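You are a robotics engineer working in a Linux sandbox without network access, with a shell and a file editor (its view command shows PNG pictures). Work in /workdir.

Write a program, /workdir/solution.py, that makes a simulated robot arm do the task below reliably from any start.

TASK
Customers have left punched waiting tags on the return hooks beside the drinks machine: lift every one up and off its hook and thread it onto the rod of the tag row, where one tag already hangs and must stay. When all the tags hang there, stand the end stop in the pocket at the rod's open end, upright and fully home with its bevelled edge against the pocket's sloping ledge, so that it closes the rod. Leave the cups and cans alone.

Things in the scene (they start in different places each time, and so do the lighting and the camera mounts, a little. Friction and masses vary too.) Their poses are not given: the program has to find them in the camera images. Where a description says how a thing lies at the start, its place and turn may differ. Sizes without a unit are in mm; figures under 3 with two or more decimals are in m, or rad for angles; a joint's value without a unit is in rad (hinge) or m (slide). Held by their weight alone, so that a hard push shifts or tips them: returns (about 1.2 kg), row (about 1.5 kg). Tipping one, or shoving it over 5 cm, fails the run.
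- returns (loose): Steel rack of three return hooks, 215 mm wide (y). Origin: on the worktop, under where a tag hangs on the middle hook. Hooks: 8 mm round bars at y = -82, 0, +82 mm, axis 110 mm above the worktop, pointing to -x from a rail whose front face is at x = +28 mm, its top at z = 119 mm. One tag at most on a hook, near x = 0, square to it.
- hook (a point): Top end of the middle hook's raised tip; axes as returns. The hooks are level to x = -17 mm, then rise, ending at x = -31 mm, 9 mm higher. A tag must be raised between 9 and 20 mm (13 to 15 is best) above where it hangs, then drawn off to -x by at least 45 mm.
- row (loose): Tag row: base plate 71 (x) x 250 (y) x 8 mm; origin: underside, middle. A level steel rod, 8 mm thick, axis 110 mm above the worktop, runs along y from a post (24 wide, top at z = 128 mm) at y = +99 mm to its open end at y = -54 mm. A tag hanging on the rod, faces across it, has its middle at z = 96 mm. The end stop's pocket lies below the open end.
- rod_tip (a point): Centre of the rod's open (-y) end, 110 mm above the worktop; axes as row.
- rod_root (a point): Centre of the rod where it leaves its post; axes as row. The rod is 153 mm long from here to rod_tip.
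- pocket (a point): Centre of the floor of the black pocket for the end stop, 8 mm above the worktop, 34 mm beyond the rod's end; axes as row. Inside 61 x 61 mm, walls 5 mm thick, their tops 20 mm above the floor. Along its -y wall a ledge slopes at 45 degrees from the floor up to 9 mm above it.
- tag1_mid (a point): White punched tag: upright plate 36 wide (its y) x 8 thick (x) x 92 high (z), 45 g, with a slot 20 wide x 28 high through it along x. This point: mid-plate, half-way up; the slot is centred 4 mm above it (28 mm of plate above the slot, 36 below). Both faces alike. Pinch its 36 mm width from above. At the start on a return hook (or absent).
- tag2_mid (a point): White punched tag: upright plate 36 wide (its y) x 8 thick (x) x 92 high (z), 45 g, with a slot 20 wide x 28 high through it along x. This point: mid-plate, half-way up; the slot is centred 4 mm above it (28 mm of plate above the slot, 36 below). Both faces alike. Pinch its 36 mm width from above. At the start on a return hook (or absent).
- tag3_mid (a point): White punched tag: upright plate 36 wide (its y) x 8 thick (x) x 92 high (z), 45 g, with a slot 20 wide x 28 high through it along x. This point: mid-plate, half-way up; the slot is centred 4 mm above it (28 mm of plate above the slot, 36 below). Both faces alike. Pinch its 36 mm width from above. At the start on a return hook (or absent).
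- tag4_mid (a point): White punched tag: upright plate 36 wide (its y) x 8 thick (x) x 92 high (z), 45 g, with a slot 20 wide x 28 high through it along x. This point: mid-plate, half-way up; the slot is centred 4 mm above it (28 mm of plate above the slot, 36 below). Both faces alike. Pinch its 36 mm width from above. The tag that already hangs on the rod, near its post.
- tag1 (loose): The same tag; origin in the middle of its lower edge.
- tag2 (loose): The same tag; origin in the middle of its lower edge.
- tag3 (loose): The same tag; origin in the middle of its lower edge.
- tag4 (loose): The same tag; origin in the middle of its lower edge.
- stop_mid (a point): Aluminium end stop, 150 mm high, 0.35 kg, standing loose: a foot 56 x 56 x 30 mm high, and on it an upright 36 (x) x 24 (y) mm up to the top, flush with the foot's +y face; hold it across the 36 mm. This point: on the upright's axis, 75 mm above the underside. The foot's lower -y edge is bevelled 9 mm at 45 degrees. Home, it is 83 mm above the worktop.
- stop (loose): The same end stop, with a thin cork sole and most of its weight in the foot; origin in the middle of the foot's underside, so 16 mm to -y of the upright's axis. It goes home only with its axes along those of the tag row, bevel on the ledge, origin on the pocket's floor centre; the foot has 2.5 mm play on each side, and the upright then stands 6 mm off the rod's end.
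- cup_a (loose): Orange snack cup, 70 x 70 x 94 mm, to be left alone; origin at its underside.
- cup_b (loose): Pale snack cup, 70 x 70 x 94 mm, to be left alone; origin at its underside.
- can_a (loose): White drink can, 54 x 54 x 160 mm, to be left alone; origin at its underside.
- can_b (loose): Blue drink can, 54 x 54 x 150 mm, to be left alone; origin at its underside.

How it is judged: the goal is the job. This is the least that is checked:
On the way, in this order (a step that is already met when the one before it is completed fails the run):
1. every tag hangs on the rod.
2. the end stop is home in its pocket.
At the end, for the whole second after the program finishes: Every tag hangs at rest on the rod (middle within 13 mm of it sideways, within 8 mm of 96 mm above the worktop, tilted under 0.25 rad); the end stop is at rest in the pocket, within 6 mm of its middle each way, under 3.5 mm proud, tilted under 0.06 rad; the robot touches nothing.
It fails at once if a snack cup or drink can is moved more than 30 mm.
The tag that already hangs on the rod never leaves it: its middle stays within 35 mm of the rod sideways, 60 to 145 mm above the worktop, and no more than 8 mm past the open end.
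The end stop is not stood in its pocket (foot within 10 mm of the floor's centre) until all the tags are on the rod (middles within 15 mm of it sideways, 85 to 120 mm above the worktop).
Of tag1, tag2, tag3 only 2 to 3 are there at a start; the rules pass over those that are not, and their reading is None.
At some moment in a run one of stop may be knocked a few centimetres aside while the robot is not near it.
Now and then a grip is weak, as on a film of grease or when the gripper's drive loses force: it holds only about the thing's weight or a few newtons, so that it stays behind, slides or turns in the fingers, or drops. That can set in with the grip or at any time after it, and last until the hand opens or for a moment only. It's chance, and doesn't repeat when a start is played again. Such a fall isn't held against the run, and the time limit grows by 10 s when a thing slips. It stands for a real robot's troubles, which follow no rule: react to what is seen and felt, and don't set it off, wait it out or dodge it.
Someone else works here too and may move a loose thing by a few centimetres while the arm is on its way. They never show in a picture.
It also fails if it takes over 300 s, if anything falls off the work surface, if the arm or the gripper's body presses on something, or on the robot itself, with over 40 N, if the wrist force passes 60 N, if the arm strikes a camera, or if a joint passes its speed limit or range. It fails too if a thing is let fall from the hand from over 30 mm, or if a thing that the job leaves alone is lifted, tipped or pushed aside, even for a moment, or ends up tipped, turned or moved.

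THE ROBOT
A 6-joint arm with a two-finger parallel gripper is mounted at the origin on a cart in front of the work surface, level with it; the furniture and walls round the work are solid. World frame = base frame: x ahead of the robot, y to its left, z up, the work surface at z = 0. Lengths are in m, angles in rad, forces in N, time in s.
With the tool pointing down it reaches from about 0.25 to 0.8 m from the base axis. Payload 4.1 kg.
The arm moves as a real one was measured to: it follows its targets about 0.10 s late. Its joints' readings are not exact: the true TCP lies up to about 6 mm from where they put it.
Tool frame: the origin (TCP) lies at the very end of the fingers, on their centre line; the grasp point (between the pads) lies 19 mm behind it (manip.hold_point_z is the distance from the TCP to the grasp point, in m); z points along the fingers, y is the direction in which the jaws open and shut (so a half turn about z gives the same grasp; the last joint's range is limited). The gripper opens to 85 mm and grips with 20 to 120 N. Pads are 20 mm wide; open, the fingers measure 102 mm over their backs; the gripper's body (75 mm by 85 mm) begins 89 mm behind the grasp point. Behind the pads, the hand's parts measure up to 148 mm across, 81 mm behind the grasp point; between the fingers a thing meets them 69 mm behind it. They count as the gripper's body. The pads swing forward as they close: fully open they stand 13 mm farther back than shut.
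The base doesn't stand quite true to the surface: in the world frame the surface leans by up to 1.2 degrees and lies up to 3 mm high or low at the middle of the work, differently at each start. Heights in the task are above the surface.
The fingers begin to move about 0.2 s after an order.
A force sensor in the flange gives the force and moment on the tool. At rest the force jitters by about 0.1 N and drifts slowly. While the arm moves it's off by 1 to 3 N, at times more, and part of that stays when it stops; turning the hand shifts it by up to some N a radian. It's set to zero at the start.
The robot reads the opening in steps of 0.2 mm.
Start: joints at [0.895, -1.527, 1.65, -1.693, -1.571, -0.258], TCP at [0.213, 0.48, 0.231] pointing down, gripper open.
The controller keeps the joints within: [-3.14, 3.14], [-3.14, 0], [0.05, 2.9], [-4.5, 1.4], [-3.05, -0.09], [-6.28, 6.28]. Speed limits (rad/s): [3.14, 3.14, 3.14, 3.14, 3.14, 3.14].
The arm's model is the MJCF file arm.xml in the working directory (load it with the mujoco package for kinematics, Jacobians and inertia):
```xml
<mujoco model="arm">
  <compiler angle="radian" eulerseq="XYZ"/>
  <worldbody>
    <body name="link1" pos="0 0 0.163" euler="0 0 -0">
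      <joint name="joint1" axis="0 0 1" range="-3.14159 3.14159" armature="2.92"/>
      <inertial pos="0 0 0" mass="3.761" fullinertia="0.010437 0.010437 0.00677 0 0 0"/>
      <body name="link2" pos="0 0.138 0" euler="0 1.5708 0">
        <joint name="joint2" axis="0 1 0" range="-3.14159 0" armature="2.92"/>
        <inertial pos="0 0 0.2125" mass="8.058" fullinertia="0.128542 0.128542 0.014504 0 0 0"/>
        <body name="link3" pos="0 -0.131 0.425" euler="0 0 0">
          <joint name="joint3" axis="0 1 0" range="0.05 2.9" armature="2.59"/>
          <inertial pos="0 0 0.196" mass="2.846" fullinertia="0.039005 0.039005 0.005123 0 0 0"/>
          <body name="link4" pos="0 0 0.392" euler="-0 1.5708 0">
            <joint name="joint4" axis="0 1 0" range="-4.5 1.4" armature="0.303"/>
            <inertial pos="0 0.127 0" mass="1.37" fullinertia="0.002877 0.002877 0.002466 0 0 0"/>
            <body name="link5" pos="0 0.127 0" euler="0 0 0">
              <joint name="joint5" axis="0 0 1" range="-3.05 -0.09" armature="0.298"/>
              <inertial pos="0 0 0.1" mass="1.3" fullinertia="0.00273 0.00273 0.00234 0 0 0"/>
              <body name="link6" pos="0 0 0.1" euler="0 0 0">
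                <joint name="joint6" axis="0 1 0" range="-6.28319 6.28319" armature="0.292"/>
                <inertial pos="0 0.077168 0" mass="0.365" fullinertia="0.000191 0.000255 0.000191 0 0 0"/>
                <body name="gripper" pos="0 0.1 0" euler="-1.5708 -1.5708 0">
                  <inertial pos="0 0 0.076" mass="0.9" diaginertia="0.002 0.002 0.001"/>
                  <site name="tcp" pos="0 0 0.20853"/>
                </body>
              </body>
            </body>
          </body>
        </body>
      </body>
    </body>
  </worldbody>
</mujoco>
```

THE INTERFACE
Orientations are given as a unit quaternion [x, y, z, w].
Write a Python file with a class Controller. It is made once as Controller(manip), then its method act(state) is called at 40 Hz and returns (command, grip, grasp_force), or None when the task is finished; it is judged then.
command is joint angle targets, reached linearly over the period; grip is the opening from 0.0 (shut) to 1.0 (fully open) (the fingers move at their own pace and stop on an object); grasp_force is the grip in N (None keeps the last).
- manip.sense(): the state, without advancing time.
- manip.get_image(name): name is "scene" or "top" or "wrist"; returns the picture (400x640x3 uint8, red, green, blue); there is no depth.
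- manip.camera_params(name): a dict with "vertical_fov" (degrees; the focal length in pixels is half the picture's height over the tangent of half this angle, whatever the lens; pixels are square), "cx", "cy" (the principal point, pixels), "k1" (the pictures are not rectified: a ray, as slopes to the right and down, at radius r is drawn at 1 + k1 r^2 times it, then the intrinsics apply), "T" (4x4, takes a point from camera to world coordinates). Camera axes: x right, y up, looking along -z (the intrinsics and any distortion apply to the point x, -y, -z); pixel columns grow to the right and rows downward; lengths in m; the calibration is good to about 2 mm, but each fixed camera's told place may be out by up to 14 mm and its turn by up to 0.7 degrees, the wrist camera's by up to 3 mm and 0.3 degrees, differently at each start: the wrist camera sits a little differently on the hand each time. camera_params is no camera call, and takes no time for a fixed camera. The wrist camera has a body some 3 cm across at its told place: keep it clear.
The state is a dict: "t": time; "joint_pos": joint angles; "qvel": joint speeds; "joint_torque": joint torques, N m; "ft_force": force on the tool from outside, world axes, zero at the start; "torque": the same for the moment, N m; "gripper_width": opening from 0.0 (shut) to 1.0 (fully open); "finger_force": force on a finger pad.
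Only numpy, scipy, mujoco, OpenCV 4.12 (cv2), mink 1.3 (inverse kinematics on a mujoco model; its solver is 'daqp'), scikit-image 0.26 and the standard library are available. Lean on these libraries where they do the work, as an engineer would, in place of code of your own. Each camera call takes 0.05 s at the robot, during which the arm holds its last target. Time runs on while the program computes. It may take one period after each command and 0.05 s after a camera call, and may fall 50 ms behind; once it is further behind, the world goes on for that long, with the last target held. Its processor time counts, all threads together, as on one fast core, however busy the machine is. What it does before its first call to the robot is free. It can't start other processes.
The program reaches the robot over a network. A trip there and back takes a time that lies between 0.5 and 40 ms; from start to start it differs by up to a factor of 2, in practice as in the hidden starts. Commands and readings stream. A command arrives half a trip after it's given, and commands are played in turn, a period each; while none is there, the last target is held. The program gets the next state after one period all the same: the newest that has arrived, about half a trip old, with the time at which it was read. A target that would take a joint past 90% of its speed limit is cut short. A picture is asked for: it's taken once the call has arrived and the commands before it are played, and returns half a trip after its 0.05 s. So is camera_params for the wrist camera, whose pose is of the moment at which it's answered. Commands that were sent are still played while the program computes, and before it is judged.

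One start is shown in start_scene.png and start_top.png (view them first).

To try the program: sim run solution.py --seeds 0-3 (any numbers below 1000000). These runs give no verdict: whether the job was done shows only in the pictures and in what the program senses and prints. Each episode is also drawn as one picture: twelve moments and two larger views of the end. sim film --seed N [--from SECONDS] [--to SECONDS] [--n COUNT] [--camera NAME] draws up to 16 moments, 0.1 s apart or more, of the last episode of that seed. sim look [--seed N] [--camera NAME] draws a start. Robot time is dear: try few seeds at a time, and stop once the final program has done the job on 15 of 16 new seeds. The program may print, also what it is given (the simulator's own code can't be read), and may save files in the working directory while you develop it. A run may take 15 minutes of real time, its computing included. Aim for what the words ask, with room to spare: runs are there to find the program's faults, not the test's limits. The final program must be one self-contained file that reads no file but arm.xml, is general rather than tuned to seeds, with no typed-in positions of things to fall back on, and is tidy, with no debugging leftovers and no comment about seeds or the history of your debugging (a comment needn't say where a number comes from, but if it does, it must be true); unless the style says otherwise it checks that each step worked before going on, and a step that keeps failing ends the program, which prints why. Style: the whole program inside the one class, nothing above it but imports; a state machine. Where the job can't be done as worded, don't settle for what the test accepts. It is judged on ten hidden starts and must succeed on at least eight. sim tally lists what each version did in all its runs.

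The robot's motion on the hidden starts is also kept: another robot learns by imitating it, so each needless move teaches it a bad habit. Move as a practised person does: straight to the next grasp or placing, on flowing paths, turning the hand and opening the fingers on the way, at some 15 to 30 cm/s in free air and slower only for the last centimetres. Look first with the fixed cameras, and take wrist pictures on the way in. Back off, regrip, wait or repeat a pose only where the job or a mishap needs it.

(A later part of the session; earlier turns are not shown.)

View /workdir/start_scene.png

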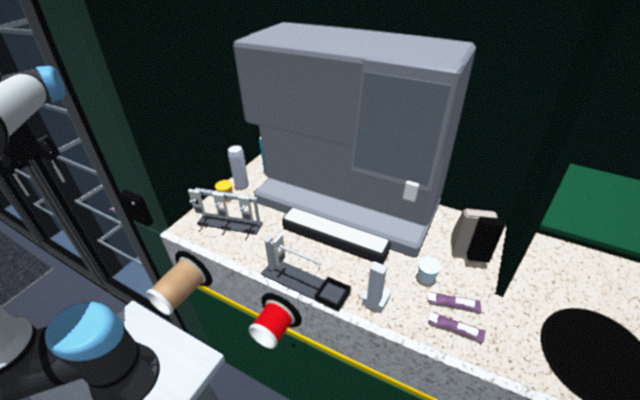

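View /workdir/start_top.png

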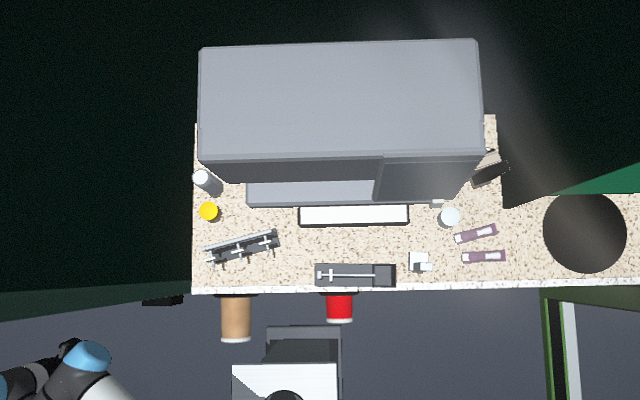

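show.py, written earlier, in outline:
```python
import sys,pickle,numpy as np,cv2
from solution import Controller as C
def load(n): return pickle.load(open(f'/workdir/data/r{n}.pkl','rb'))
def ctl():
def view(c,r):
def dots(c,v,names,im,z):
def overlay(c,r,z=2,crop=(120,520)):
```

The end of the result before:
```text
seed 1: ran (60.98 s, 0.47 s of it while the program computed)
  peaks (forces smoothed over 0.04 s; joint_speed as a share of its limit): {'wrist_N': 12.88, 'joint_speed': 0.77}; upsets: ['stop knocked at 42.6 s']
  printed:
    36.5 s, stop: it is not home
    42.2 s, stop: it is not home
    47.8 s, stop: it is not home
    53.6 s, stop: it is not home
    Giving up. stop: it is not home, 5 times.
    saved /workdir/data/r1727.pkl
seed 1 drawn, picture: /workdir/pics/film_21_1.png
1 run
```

```bash
cd /workdir; python3 show.py 1727 | head -130
```

View /workdir/pics/film_21_1.png

```text
0.02 >> survey None
0.04    v0 row score 0.76 world [423.9  93.7   0. ] [-2.6  0.1  0. ] 76 ms
0.04    v0 returns score 0.65 world [ 419.  -231.6    0. ] [-22.   0.  -0.] 55 ms
0.04    v0 stop score 0.66 world [ 404.2 -459.    -0. ] [-3.5  0.   0. ] 102 ms
0.53    v1 left finger score 0.51 hand [-0.7 44.3 14.5] [  -0.   -0. -180.] 12 ms
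0.53    v1 left tag score 0.61 returns [-2.8 81.3 96. ] [ 0.4  0.2 -0.7] 4 ms
0.53    v1 middle tag score 0.85 returns [ 4.4 -0.6 96. ] [-0.2  1.  -0.3] 8 ms
0.53    v1 right tag score 0.46 returns [ -0.4 -79.9  96. ] [0.8 2.4 0.6] 4 ms
1.45 >> reach_tag middle tag
3.76    v2 returns score 0.53 world [ 425.5 -251.3    4.4] [-21.9   0.4  -0.7] 32 ms
3.76    v2 left tag score 0.47 returns [-4.2 82.3 95.7] [-1.   0.5  1.2] 11 ms
3.76    v2 middle tag score 0.52 returns [ 4.2  0.  95.8] [-0.5  0.5  0.3] 8 ms
3.76    v2 right tag score 0.51 returns [ -0.2 -82.7  95.6] [ 2.6  0.4 -0.3] 4 ms
3.76 >> grasp middle tag
5.03 >> unhook middle tag
5.49    v3 middle tag score 0.42 hand [ -0.3  -0.1 -11.4] [179.7   0.7  -0. ] 4 ms
6.27 >> bring_tag middle tag
7.64    v4 row score 0.60 world [431.4  72.6   1.8] [-2.   0.8 -0.1] 32 ms
7.64    v4 middle tag score 0.44 hand [ -0.6  -0.1 -11. ] [-1.8e+02  1.0e-01  1.0e-01] 7 ms
8.57 >> thread middle tag
8.70    v5 row score 0.57 world [431.8  73.6   2. ] [-2.1  0.9 -0.2] 16 ms
8.70    v5 middle tag score 0.43 hand [ -0.9  -0.3 -11.7] [-179.5    0.3    0. ] 4 ms
9.55 >> release_tag middle tag
10.13    v6 middle tag score 0.46 row [ 0.8 38.6 95.1] [-91.5   0.2   3. ] 15 ms
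10.51 >> reach_tag left tag
12.02    v7 returns score 0.60 world [ 425.1 -251.8    5.7] [-22.1   0.5  -0.9] 34 ms
12.02    v7 left tag score 0.47 returns [-3.9 82.3 95.6] [-0.6  0.1  0.5] 8 ms
12.02    v7 right tag score 0.50 returns [  0.  -82.4  95.6] [ 1.4  0.  -0.6] 11 ms
12.02 >> grasp left tag
13.14 >> unhook left tag
13.59    v8 left tag score 0.43 hand [ -0.7  -0.  -12. ] [179.4   0.3   0.4] 8 ms
14.32 >> bring_tag left tag
15.50    v9 row score 0.55 world [431.4  73.    2.1] [-2.2  1.  -0.4] 36 ms
15.50    v9 left tag score 0.47 hand [ -1.1  -0.2 -12.7] [179.6   0.5   0.3] 4 ms
16.27 >> thread left tag
16.41    v10 row score 0.57 world [431.7  73.5   2. ] [-2.1  0.9 -0.5] 16 ms
16.41    v10 left tag score 0.46 hand [ -1.5  -0.5 -12.8] [-179.2    0.3    0.2] 4 ms
17.06 >> release_tag left tag
17.64    v11 left tag score 0.49 row [ 0.6 14.3 95.4] [-91.1   0.5   3.6] 12 ms
18.02 >> reach_tag right tag
19.99    v12 returns score 0.60 world [ 424.7 -250.6    5.3] [-22.1   0.9  -0.9] 42 ms
19.99    v12 right tag score 0.42 returns [  0.3 -82.3  95.6] [-0.9 -0.   0.4] 11 ms
19.99 >> grasp right tag
21.07 >> unhook right tag
21.52    v13 right tag score 0.39 hand [ -0.5  -0.1 -12. ] [179.5   0.3   0.2] 7 ms
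22.27 >> bring_tag right tag
23.88    v14 row score 0.55 world [431.4  73.    1.9] [-2.2  1.  -0.6] 36 ms
23.88    v14 right tag score 0.44 hand [ -1.3  -0.2 -12.8] [179.4   0.8   0.2] 4 ms
24.66 >> thread right tag
24.79    v15 row score 0.57 world [431.7  73.4   2. ] [-2.2  1.  -0.7] 16 ms
24.79    v15 right tag score 0.45 hand [ -1.5  -0.4 -12.3] [-1.795e+02  1.000e-01  2.000e-01] 4 ms
25.24 >> release_tag right tag
25.82    v16 right tag score 0.47 row [  0.4 -12.3  95.5] [-89.8  -1.    2.7] 12 ms
26.20 >> reach_stop stop
28.51    v17 stop score 0.58 world [ 411.7 -480.6    1.7] [-0.4  1.  -0.4] 27 ms
28.51 >> grasp stop
29.71 >> lift_stop stop
30.19    v18 stop score 0.54 hand [-1.550e+01 -1.000e-01 -1.072e+02] [-89.9  -0.    0.3] 4 ms
30.19 >> bring_stop stop
32.83    v19 row score 0.62 world [431.3  72.7   1.1] [-2.2  1.  -0.6] 35 ms
32.83    v19 stop score 0.51 hand [ -15.4   -0.  -107.3] [-89.9  -0.    0.4] 4 ms
33.65 >> seat_stop stop
33.83    v20 row score 0.60 world [431.8  73.2   1.9] [-2.1  1.  -0.7] 12 ms
33.83    v20 stop score 0.61 hand [ -13.4   -0.2 -110.2] [-89.5  -0.4   0.6] 4 ms
35.41 >> release_stop stop
35.87    v21 row score 0.62 world [431.8  73.5   1.8] [-2.2  1.  -0.8] 8 ms
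35.87    v21 stop score 0.39 world [430.  -16.5  36.3] [-0.7  0.6 -0.5] 4 ms
36.52 >> reach_stop stop
36.95    v22 stop score 0.53 world [428.2 -13.9  20.7] [-0.7  0.7 -0.7] 32 ms
36.95 >> grasp stop
38.12 >> lift_stop stop
38.61    v23 stop score 0.57 hand [ -16.6   -0.2 -112.6] [-89.8  -0.1   0.3] 7 ms
38.61 >> bring_stop stop
38.97    v24 row score 0.60 world [431.6  73.1   1.5] [-2.2  1.  -0.8] 35 ms
38.97    v24 stop score 0.56 hand [ -16.7   -0.2 -116.5] [-89.8  -0.1   0.2] 4 ms
39.22 >> seat_stop stop
39.40    v25 row score 0.60 world [431.7  73.2   2. ] [-2.1  0.9 -0.9] 12 ms
39.40    v25 stop score 0.60 hand [ -16.6   -0.2 -118.7] [-90.1  -0.1   0.2] 7 ms
41.10 >> release_stop stop
41.56    v26 row score 0.61 world [431.8  73.3   1.7] [-2.2  0.9 -0.9] 8 ms
41.56    v26 stop score 0.38 world [429.1 -16.   38. ] [-3.2  0.6 -0.9] 8 ms
42.16 >> reach_stop stop
42.61    v27 stop score 0.58 world [427.3 -15.   19.1] [-2.4  0.7 -1.7] 24 ms
42.61 >> grasp stop
43.81 >> lift_stop stop
44.29    v28 stop score 0.59 hand [ -18.8    1.4 -112.9] [-89.7   0.1   0.1] 4 ms
44.29 >> bring_stop stop
44.65    v29 row score 0.58 world [431.1  72.6   1.3] [-2.6  1.  -0.9] 36 ms
44.65    v29 stop score 0.57 hand [ -18.9    1.4 -114.5] [-89.3   0.2   0.4] 4 ms
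44.88 >> seat_stop stop
45.06    v30 row score 0.60 world [431.3  72.5   1.9] [-2.5  0.9 -1. ] 16 ms
45.06    v30 stop score 0.60 hand [ -18.9    1.5 -116.4] [-89.6   0.3   0.7] 4 ms
46.71 >> release_stop stop
47.16    v31 row score 0.60 world [431.3  72.6   1.5] [-2.6  0.9 -1. ] 8 ms
47.16    v31 stop score 0.33 world [428.  -16.9  37.4] [-3.7  0.7 -0.8] 4 ms
47.78 >> reach_stop stop
48.24    v32 stop score 0.50 world [427.  -15.3  19.1] [-2.  1. -1.] 27 ms
48.24 >> grasp stop
49.44 >> lift_stop stop
49.92    v33 stop score 0.57 hand [ -15.4   -0.3 -113. ] [-89.5  -0.2   0.5] 4 ms
49.92 >> bring_stop stop
50.28    v34 row score 0.61 world [431.1  72.5   1.3] [-2.6  1.  -1. ] 39 ms
50.28    v34 stop score 0.57 hand [ -15.8   -0.5 -116.3] [-89.7  -0.2   0.3] 4 ms
50.53 >> seat_stop stop
50.71    v35 row score 0.60 world [431.2  72.5   1.9] [-2.5  0.9 -1.1] 12 ms
50.71    v35 stop score 0.61 hand [ -15.8   -0.4 -117.6] [-90.   -0.3   0.3] 4 ms
52.51 >> release_stop stop
52.97    v36 row score 0.60 world [431.3  72.6   1.5] [-2.6  0.9 -1.1] 4 ms
52.97    v36 stop score 0.33 world [427.6 -17.5  38.6] [-4.   0.6 -1.2] 4 ms
53.59 >> reach_stop stop
54.05    v37 stop score 0.50 world [426.5 -15.7  17.7] [-2.8  0.8 -1.3] 28 ms
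54.05 >> grasp stop
55.27 >> lift_stop stop
55.76    v38 stop score 0.60 hand [ -15.5   -0.4 -113. ] [-89.6  -0.4   0.2] 4 ms
55.76 >> bring_stop stop
56.13    v39 row score 0.61 world [431.   72.8   0.7] [-2.6  1.  -1.1] 36 ms
56.13    v39 stop score 0.57 hand [ -15.8   -0.5 -114.8] [-89.6  -0.3   0.5] 4 ms
56.38 >> seat_stop stop
56.57    v40 row score 0.59 world [431.2  72.4   1.7] [-2.5  0.9 -1.1] 12 ms
56.57    v40 stop score 0.61 hand [ -15.6   -0.4 -115.7] [-89.9  -0.3   0.6] 4 ms
58.29 >> release_stop stop
58.75    v41 row score 0.61 world [431.3  72.6   1.4] [-2.6  0.9 -1.2] 8 ms
58.75    v41 stop score 0.34 world [427.7 -17.3  35.7] [-3.5  0.6 -1.1] 4 ms
```

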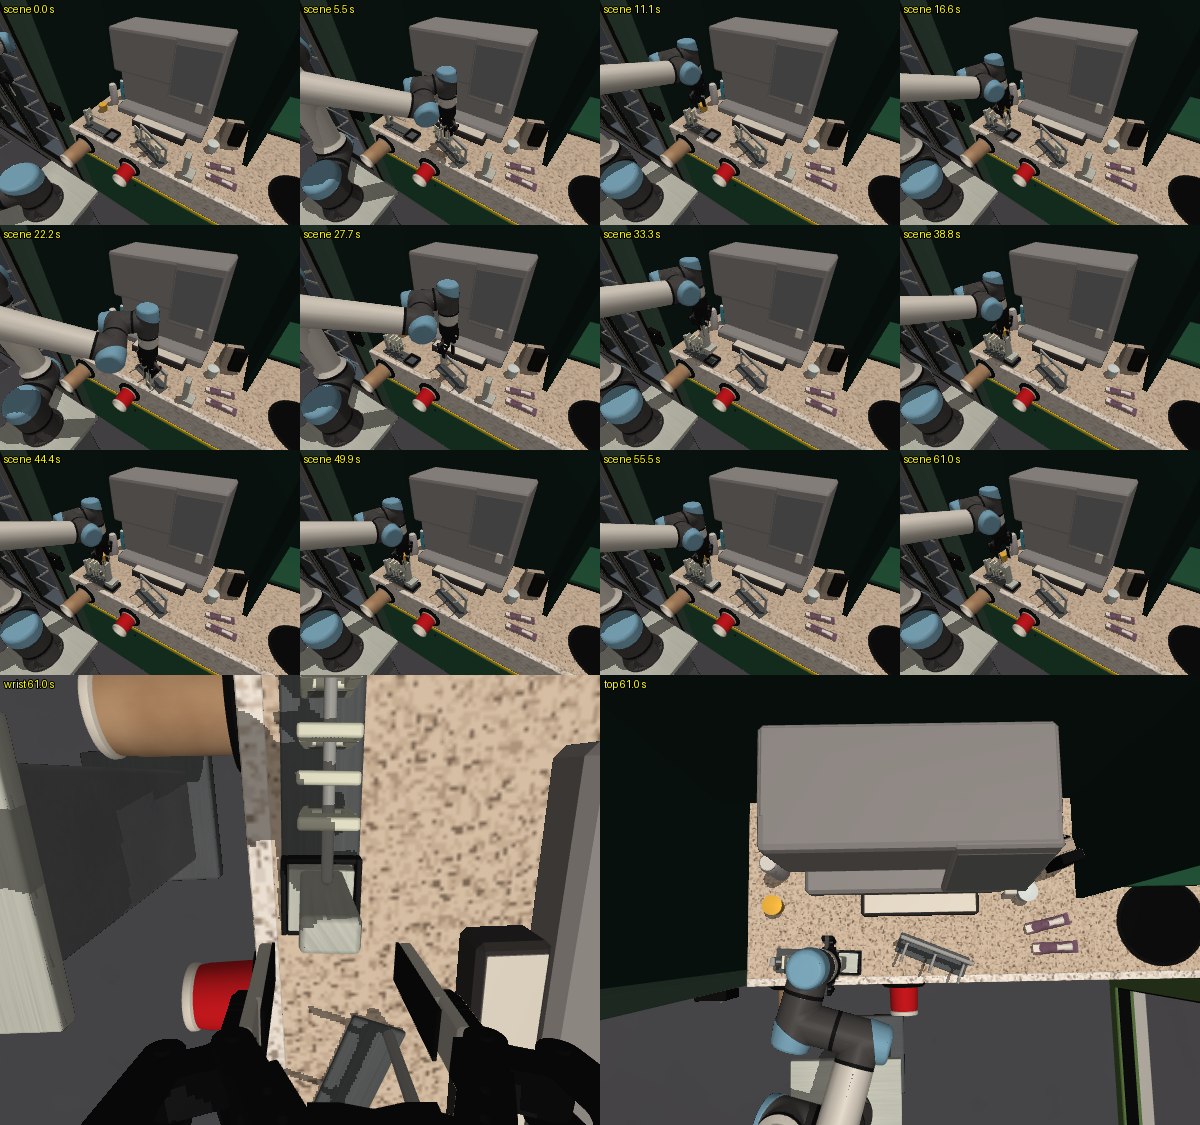

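```bash
cd /workdir; python3 show.py 1727 1 2 3 4 5 6 17 20 22; python3 - <<'E'
from show import *
D=load(1727); c=ctl()
for st,out,name,lim,push in D['log']:
    t=st['t']
    if 33.8<t<35.9 or 4.6<t<6.3: print(round(t,2),name,c.hand(st['joint_pos'])[:3,3]*1000,st['ft_force'],round(st['gripper_width']*85,1),round(st['finger_force'],1))
E
```

View /workdir/a0.png

```text
4.61 grasp [ 430.83 -251.76  121.74] [1.43 5.17 0.6 ] 58.0 0.0
4.63 grasp [ 430.76 -251.77  118.83] [ 2.2   5.53 -0.37] 58.0 0.0
4.66 grasp [ 430.65 -251.72  116.23] [ 1.45  4.97 -0.92] 58.0 0.0
4.68 grasp [ 430.58 -251.7   114.13] [ 1.08  5.03 -1.15] 58.0 0.0
4.71 grasp [ 430.54 -251.66  112.65] [ 1.38  4.55 -1.15] 58.0 0.0
4.73 grasp [ 430.51 -251.67  111.56] [ 1.05  5.46 -0.24] 58.0 0.0
4.76 grasp [ 430.55 -251.74  110.94] [1.13 5.13 0.02] 58.0 0.0
4.78 grasp [ 430.56 -251.73  110.54] [ 0.9   5.49 -0.11] 58.0 0.0
4.81 grasp [ 430.58 -251.75  110.33] [0.93 5.55 0.3 ] 56.5 0.0
4.83 grasp [ 430.6  -251.79  110.22] [0.95 5.52 0.47] 53.2 0.0
4.86 grasp [ 430.62 -251.79  110.17] [1.02 5.53 0.48] 49.5 0.0
4.88 grasp [ 430.65 -251.83  110.16] [0.95 5.33 0.31] 45.8 0.0
4.91 grasp [ 430.66 -251.83  110.14] [0.88 5.43 0.5 ] 42.2 0.0
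4.93 grasp [ 430.67 -251.85  110.14] [0.86 5.44 0.62] 38.5 0.0
4.96 grasp [ 430.69 -251.84  110.15] [-0.91  4.38  6.04] 34.8 20.0
4.98 grasp [ 430.78 -251.98  110.33] [0.36 5.01 4.55] 34.1 41.1
5.01 grasp [ 430.79 -252.01  110.38] [0.33 5.58 3.45] 34.1 41.1
5.03 unhook [ 430.79 -251.97  110.38] [0.47 5.44 3.42] 34.1 41.1
5.06 unhook [ 430.78 -251.97  110.36] [0.51 5.54 3.72] 34.1 41.1
5.08 unhook [ 430.8  -252.    110.38] [0.36 5.72 3.5 ] 34.1 41.1
5.11 unhook [ 430.8  -251.97  110.39] [0.58 5.3  3.46] 34.1 41.1
5.13 unhook [ 430.79 -251.96  110.42] [0.82 5.49 2.79] 34.1 41.1
5.16 unhook [ 430.71 -251.9   110.49] [0.74 4.95 0.61] 34.1 41.1
5.18 unhook [ 430.65 -251.84  110.8 ] [ 0.7   5.52 -0.49] 34.1 41.0
5.21 unhook [ 430.62 -251.77  111.5 ] [ 1.03  5.57 -1.32] 34.1 41.0
5.23 unhook [ 430.59 -251.71  112.64] [ 0.93  6.53 -1.68] 34.1 41.0
5.26 unhook [ 430.62 -251.69  114.24] [ 0.6   6.1  -2.43] 34.1 41.0
5.28 unhook [ 430.69 -251.75  116.25] [ 0.36  5.   -1.63] 34.1 41.0
5.31 unhook [ 430.8  -251.79  118.29] [ 0.37  5.53 -0.49] 34.1 41.0
5.33 unhook [ 430.92 -251.91  120.25] [ 0.17  5.21 -0.24] 34.1 41.0
5.36 unhook [ 431.04 -251.98  121.9 ] [0.8  4.65 0.13] 34.1 41.0
5.38 unhook [ 431.1  -252.05  123.11] [ 0.55  5.05 -0.25] 34.1 41.0
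5.41 unhook [ 431.15 -252.07  123.91] [ 0.54  4.93 -0.35] 34.1 41.0
5.52 unhook [ 431.07 -251.99  124.82] [ 0.76  5.1  -0.47] 34.1 41.0
5.54 unhook [ 431.08 -251.95  124.84] [ 0.99  5.42 -0.52] 34.1 41.0
5.57 unhook [ 431.09 -251.98  124.88] [ 0.91  5.45 -0.44] 34.1 41.0
5.59 unhook [ 431.04 -251.98  124.87] [ 0.85  5.35 -0.85] 34.1 41.0
5.62 unhook [ 430.91 -251.96  124.85] [ 0.75  5.27 -0.78] 34.1 41.0
5.64 unhook [ 430.68 -251.85  124.88] [ 1.42  5.16 -1.  ] 34.1 41.0
5.67 unhook [ 430.14 -251.59  124.82] [ 1.42  4.71 -0.77] 34.1 41.0
5.69 unhook [ 429.24 -251.21  124.79] [ 1.68  4.72 -0.94] 34.1 41.0
5.72 unhook [ 427.92 -250.71  124.85] [ 1.56  4.8  -1.35] 34.1 41.0
5.74 unhook [ 426.06 -249.95  124.89] [ 1.89  5.26 -0.59] 34.1 41.0
5.77 unhook [ 423.65 -248.95  124.9 ] [ 1.96  5.14 -0.81] 34.1 41.0
5.79 unhook [ 420.74 -247.74  124.97] [ 1.94  5.21 -1.02] 34.1 41.0
5.82 unhook [ 417.41 -246.37  125.03] [ 1.2   5.19 -1.24] 34.1 41.0
5.84 unhook [ 413.75 -244.85  125.08] [ 1.81  5.05 -0.33] 34.1 41.0
5.87 unhook [ 409.89 -243.25  125.17] [ 1.77  5.24 -0.52] 34.1 41.0
5.89 unhook [ 405.92 -241.59  125.28] [ 0.93  5.37 -1.28] 34.1 41.0
5.92 unhook [ 401.88 -239.92  125.34] [ 0.19  5.77 -1.07] 34.1 41.0
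5.94 unhook [ 397.88 -238.28  125.46] [ 0.49  5.22 -0.82] 34.1 41.0
5.97 unhook [ 394.01 -236.68  125.54] [-0.7   5.24 -0.9 ] 34.1 41.0
5.99 unhook [ 390.41 -235.14  125.61] [-0.78  4.76 -0.3 ] 34.1 41.0
6.02 unhook [ 387.19 -233.83  125.7 ] [ 0.26  6.43 -0.68] 34.1 41.0
6.04 unhook [ 384.41 -232.67  125.75] [0.27 5.15 0.04] 34.1 41.0
6.07 unhook [ 382.19 -231.74  125.83] [0.55 5.24 0.26] 34.1 41.0
6.09 unhook [ 380.48 -230.99  125.92] [ 0.19  6.15 -0.7 ] 34.1 41.0
6.12 unhook [ 379.25 -230.46  126.13] [ 0.16  5.99 -1.03] 34.1 41.0
6.14 unhook [ 378.47 -230.16  126.59] [ 0.38  5.81 -1.06] 34.1 41.0
6.17 unhook [ 377.92 -229.91  127.26] [ 0.51  5.1  -1.47] 34.1 41.0
6.19 unhook [ 377.57 -229.74  128.3 ] [ 0.61  6.06 -1.87] 34.1 41.0
6.22 unhook [ 377.35 -229.64  129.87] [ 0.59  6.05 -1.13] 34.1 41.0
6.24 unhook [ 377.22 -229.56  132.01] [ 0.55  6.02 -1.42] 34.1 41.0
6.27 bring_tag [ 377.15 -229.54  134.76] [ 0.47  5.54 -1.61] 34.1 41.0
6.29 bring_tag [ 377.11 -229.51  138.13] [ 1.24  5.33 -2.24] 34.1 41.0
33.86 seat_stop [430.96   1.41 146.83] [ 1.11  1.5  -3.22] 34.4 46.0
33.88 seat_stop [430.97   1.41 146.84] [ 0.7   1.09 -3.36] 34.4 46.0
33.91 seat_stop [430.98   1.41 146.82] [ 0.98  1.23 -3.04] 34.4 46.0
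33.93 seat_stop [431.     1.38 146.83] [ 0.84  1.21 -2.92] 34.4 46.0
33.96 seat_stop [431.05   1.36 146.82] [ 0.93  1.04 -3.25] 34.4 46.0
33.98 seat_stop [431.12   1.33 146.76] [ 0.87  1.04 -3.29] 34.4 46.0
34.01 seat_stop [431.32   1.17 146.73] [ 1.17  0.77 -3.41] 34.4 46.0
34.03 seat_stop [431.54   1.11 146.68] [ 1.34  0.91 -3.52] 34.4 46.0
34.06 seat_stop [431.76   1.01 146.58] [ 1.49  1.13 -2.69] 34.4 46.0
34.08 seat_stop [431.83   0.96 146.27] [ 1.01  1.32 -3.14] 34.4 46.0
34.11 seat_stop [431.88   0.96 145.88] [ 0.77  1.32 -3.22] 34.4 46.0
34.13 seat_stop [431.94   0.92 145.41] [ 0.98  1.02 -3.18] 34.4 46.0
34.16 seat_stop [431.93   0.92 144.86] [ 0.72  1.19 -3.23] 34.4 46.0
34.18 seat_stop [431.91   0.91 144.27] [ 0.84  1.11 -3.31] 34.4 46.0
34.21 seat_stop [431.9    0.9  143.66] [ 0.73  0.89 -2.99] 34.4 46.0
34.23 seat_stop [431.89   0.89 143.06] [ 0.81  0.71 -2.93] 34.4 46.0
34.26 seat_stop [431.86   0.86 142.44] [ 0.75  0.9  -2.69] 34.4 46.0
34.28 seat_stop [431.84   0.86 141.81] [ 0.68  0.97 -3.06] 34.4 46.0
34.31 seat_stop [431.83   0.86 141.18] [ 0.54  0.72 -3.13] 34.4 46.0
34.33 seat_stop [431.82   0.82 140.57] [ 0.63  0.67 -3.02] 34.4 46.0
34.36 seat_stop [431.8    0.85 139.93] [ 0.96  0.65 -2.81] 34.4 46.0
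34.38 seat_stop [431.8    0.82 139.32] [ 0.54  0.8  -3.31] 34.4 46.0
34.41 seat_stop [431.78   0.82 138.7 ] [ 0.31  1.41 -3.37] 34.4 46.0
34.43 seat_stop [431.76   0.8  138.06] [ 1.1   0.86 -3.24] 34.4 46.0
34.46 seat_stop [431.77   0.8  137.46] [ 0.97  1.07 -3.07] 34.4 46.0
34.48 seat_stop [431.76   0.79 136.83] [ 1.2   0.93 -3.05] 34.4 46.0
34.51 seat_stop [431.74   0.79 136.19] [ 1.36  1.37 -3.14] 34.4 46.0
34.53 seat_stop [431.74   0.81 135.58] [ 1.25  1.45 -3.  ] 34.4 46.0
34.56 seat_stop [431.72   0.8  134.95] [ 1.26  1.35 -2.74] 34.4 46.0
34.58 seat_stop [431.72   0.79 134.34] [ 0.89  0.97 -2.45] 34.4 46.0
34.61 seat_stop [431.72   0.78 133.71] [ 0.89  1.07 -2.78] 34.4 46.0
34.63 seat_stop [431.68   0.77 133.07] [ 0.86  1.19 -2.16] 34.4 46.0
34.66 seat_stop [431.69   0.74 132.44] [ 1.31  1.14 -3.  ] 34.4 46.0
34.68 seat_stop [431.66   0.75 131.83] [ 1.03  0.88 -3.09] 34.4 46.0
34.71 seat_stop [431.65   0.75 131.19] [ 0.68  0.46 -3.4 ] 34.4 46.0
34.73 seat_stop [431.62   0.74 130.56] [ 0.96  0.9  -3.46] 34.4 46.0
34.76 seat_stop [431.63   0.74 129.95] [ 0.73  0.34 -3.33] 34.4 46.0
34.78 seat_stop [431.61   0.73 129.33] [ 0.84  0.81 -3.31] 34.4 46.0
34.81 seat_stop [431.6    0.72 128.69] [ 1.17  1.25 -3.18] 34.4 46.0
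34.83 seat_stop [431.59   0.72 128.07] [ 1.04  0.9  -3.29] 34.4 46.0
34.86 seat_stop [431.57   0.71 127.43] [ 1.3   0.76 -3.3 ] 34.4 46.0
34.88 seat_stop [431.58   0.7  126.83] [ 1.09  0.79 -3.47] 34.4 46.0
34.91 seat_stop [431.55   0.7  126.2 ] [ 1.27  0.93 -2.96] 34.4 46.0
34.93 seat_stop [431.54   0.69 125.57] [ 1.08  0.46 -2.85] 34.4 46.0
34.96 seat_stop [431.53   0.67 124.99] [ 0.96  0.69 -2.99] 34.4 46.0
34.98 seat_stop [431.49   0.69 124.48] [ 0.97  0.91 -3.13] 34.4 46.0
35.01 seat_stop [431.47   0.67 124.1 ] [ 0.58  0.55 -3.12] 34.4 46.0
35.03 seat_stop [431.45   0.67 123.83] [ 0.83  0.87 -3.23] 34.4 46.0
35.06 seat_stop [431.46   0.67 123.61] [ 1.16  1.18 -3.29] 34.4 46.0
35.08 seat_stop [431.48   0.67 123.44] [ 1.1   1.09 -3.01] 34.4 46.0
35.11 seat_stop [431.48   0.67 123.23] [ 0.93  1.29 -2.79] 34.4 46.0
35.13 seat_stop [431.49   0.64 123.05] [ 0.9   1.31 -2.89] 34.4 46.0
35.16 seat_stop [431.49   0.66 122.86] [ 0.88  0.97 -2.85] 34.4 46.0
35.18 seat_stop [431.5    0.65 122.64] [ 0.81  1.02 -2.92] 34.4 46.0
35.21 seat_stop [431.46   0.67 122.43] [ 0.75  1.23 -3.04] 34.4 46.0
35.23 seat_stop [431.51   0.62 122.28] [ 0.78  1.33 -3.  ] 34.4 46.0
35.26 seat_stop [431.48   0.67 122.06] [ 0.99  1.12 -3.18] 34.4 46.0
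35.28 seat_stop [431.49   0.62 121.88] [ 0.92  1.11 -3.11] 34.4 46.0
35.31 seat_stop [431.48   0.63 121.67] [ 1.11  1.15 -3.09] 34.4 46.0
35.33 seat_stop [431.47   0.64 121.46] [ 1.    0.89 -3.04] 34.4 46.0
35.36 seat_stop [431.48   0.63 121.26] [ 0.72  1.34 -2.66] 34.4 46.1
35.38 seat_stop [431.49   0.64 121.1 ] [-0.84  2.5   3.53] 34.4 46.7
35.41 release_stop [431.6    0.65 121.05] [-0.56  2.55  5.54] 34.4 46.9
35.43 release_stop [431.67   0.62 120.96] [-1.57  2.85  8.5 ] 34.4 47.2
35.46 release_stop [431.78   0.59 120.94] [-2.19  3.17 11.52] 34.4 47.6
35.48 release_stop [431.82   0.59 120.91] [-2.15  3.01 11.38] 34.4 47.6
35.51 release_stop [431.76   0.63 120.97] [-0.85  1.93  5.59] 34.4 46.9
35.53 release_stop [431.73   0.65 121.05] [0.27 1.26 2.12] 34.4 46.6
35.56 release_stop [431.7    0.65 121.06] [0.8  1.2  0.93] 34.4 46.4
35.58 release_stop [431.67   0.67 121.07] [0.91 1.19 0.23] 34.4 46.4
35.61 release_stop [431.67   0.68 121.06] [ 1.17  1.16 -0.06] 34.4 46.3
35.63 release_stop [431.69   0.66 121.08] [ 1.4   1.01 -0.17] 34.4 46.3
35.66 release_stop [431.65   0.63 121.06] [ 0.49  0.94 -2.78] 35.7 6.4
35.68 release_stop [431.56   0.67 121.02] [0.73 0.81 0.36] 39.0 0.0
35.71 release_stop [431.57   0.66 121.01] [0.78 0.96 0.58] 42.7 0.0
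35.73 release_stop [431.58   0.67 121.05] [0.91 1.17 0.39] 46.4 0.0
35.76 release_stop [431.62   0.67 121.07] [0.8  1.19 0.53] 50.3 0.0
35.78 release_stop [431.58   0.66 121.03] [0.77 0.81 0.71] 54.0 0.0
35.89 release_stop [431.61   0.64 121.06] [0.63 1.29 0.58] 58.0 0.0
```

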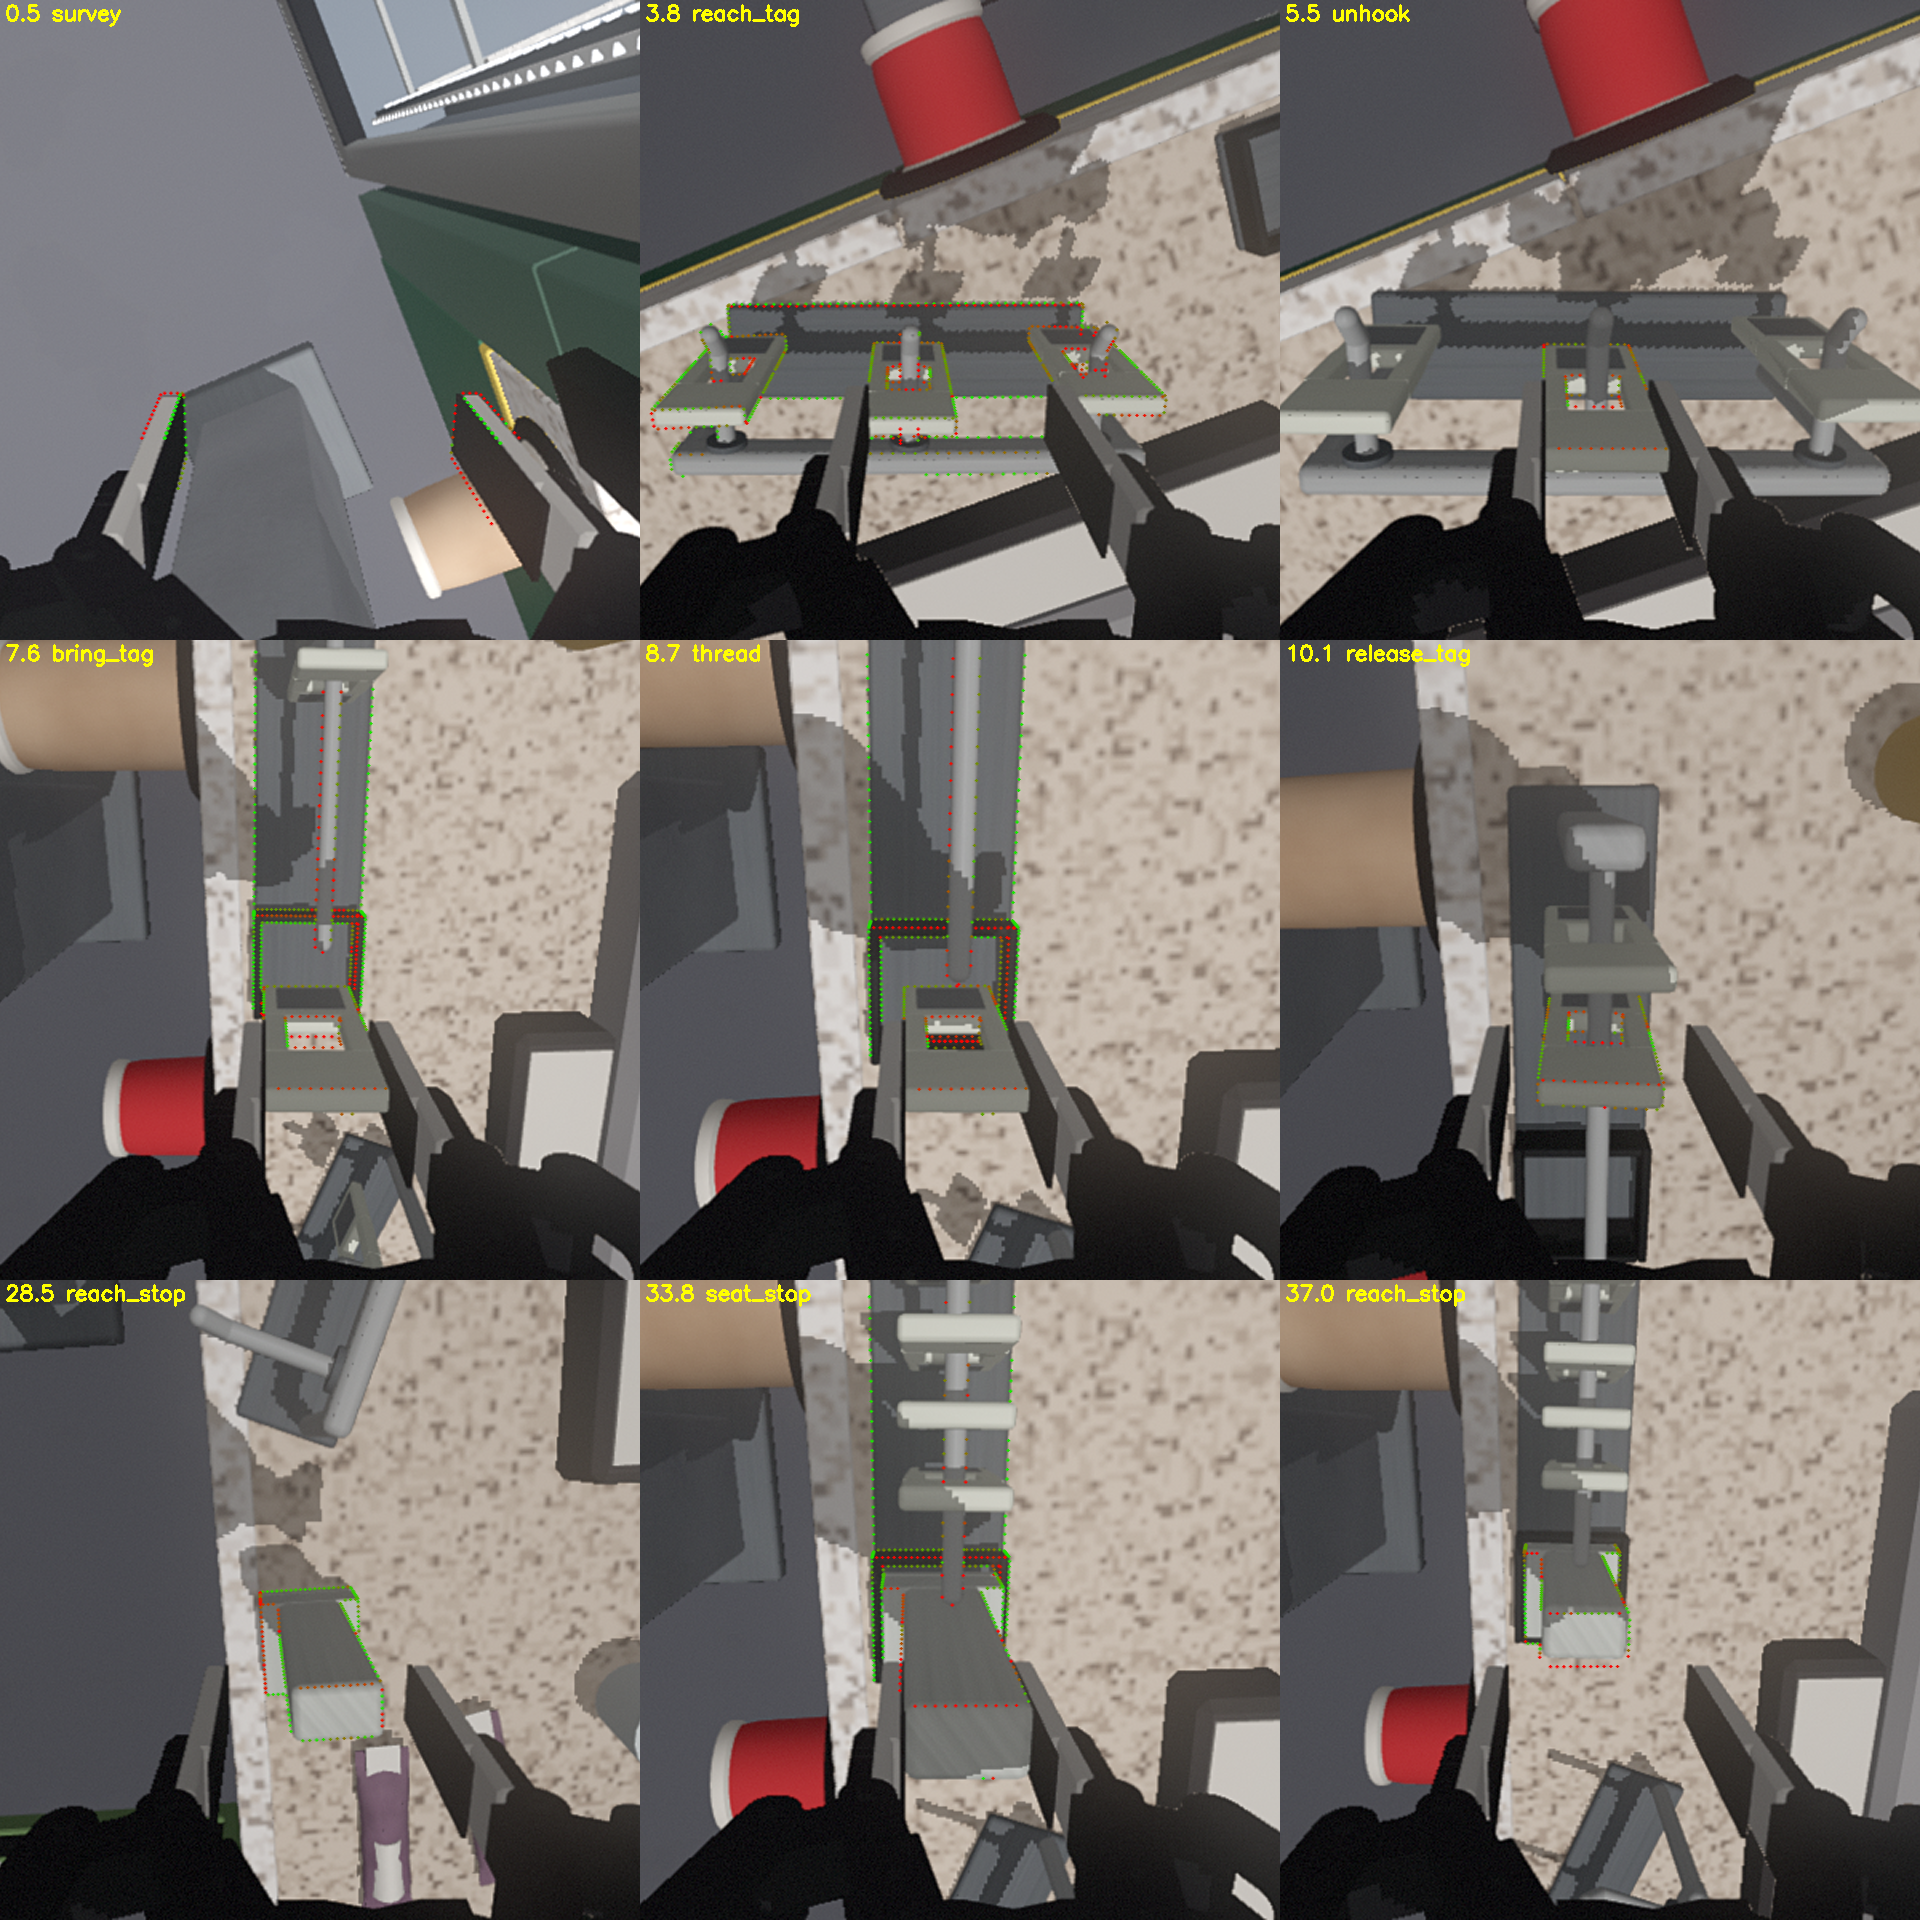

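```bash
cd /workdir; python3 - <<'E'
from show import *
D=load(1727); c=ctl(); out=[]
for i in (4,17):
    r=D['views'][i]; v=view(c,r); z=4
    im=cv2.resize(np.clip(255*(r['im'][:,:,::-1]/200.)**.7,0,255).astype(np.uint8),None,fx=z,fy=z,interpolation=cv2.INTER_CUBIC)
    P=r['fits'][-1][1]
    def line(T,pts,col):
        px=c.project(v,np.array(pts)/1000@T[:3,:3].T+T[:3,3]); cv2.polylines(im,[np.round((px+.5)*z-.5).astype(int)],True,col,1)
    for n,s in (('left finger',-1),('right finger',1)):
        line(P[n],[(11,0,0),(-11,0,0),(-11,0,-60),(11,0,-60)],(0,255,0))
        line(P[n],[(11,0,0),(11,7*s,0),(11,7*s,-38),(11,0,-38)],(0,0,255))
    if i==4: line(P['middle tag'],[(-4,-14,-42),(-4,14,-42),(-4,14,-18),(-4,-14,-18)],(255,255,0))
    out.append(im[200*z:,200*z:560*z])
cv2.imwrite('a0.png',np.vstack(out))
E
```

View /workdir/a0.png

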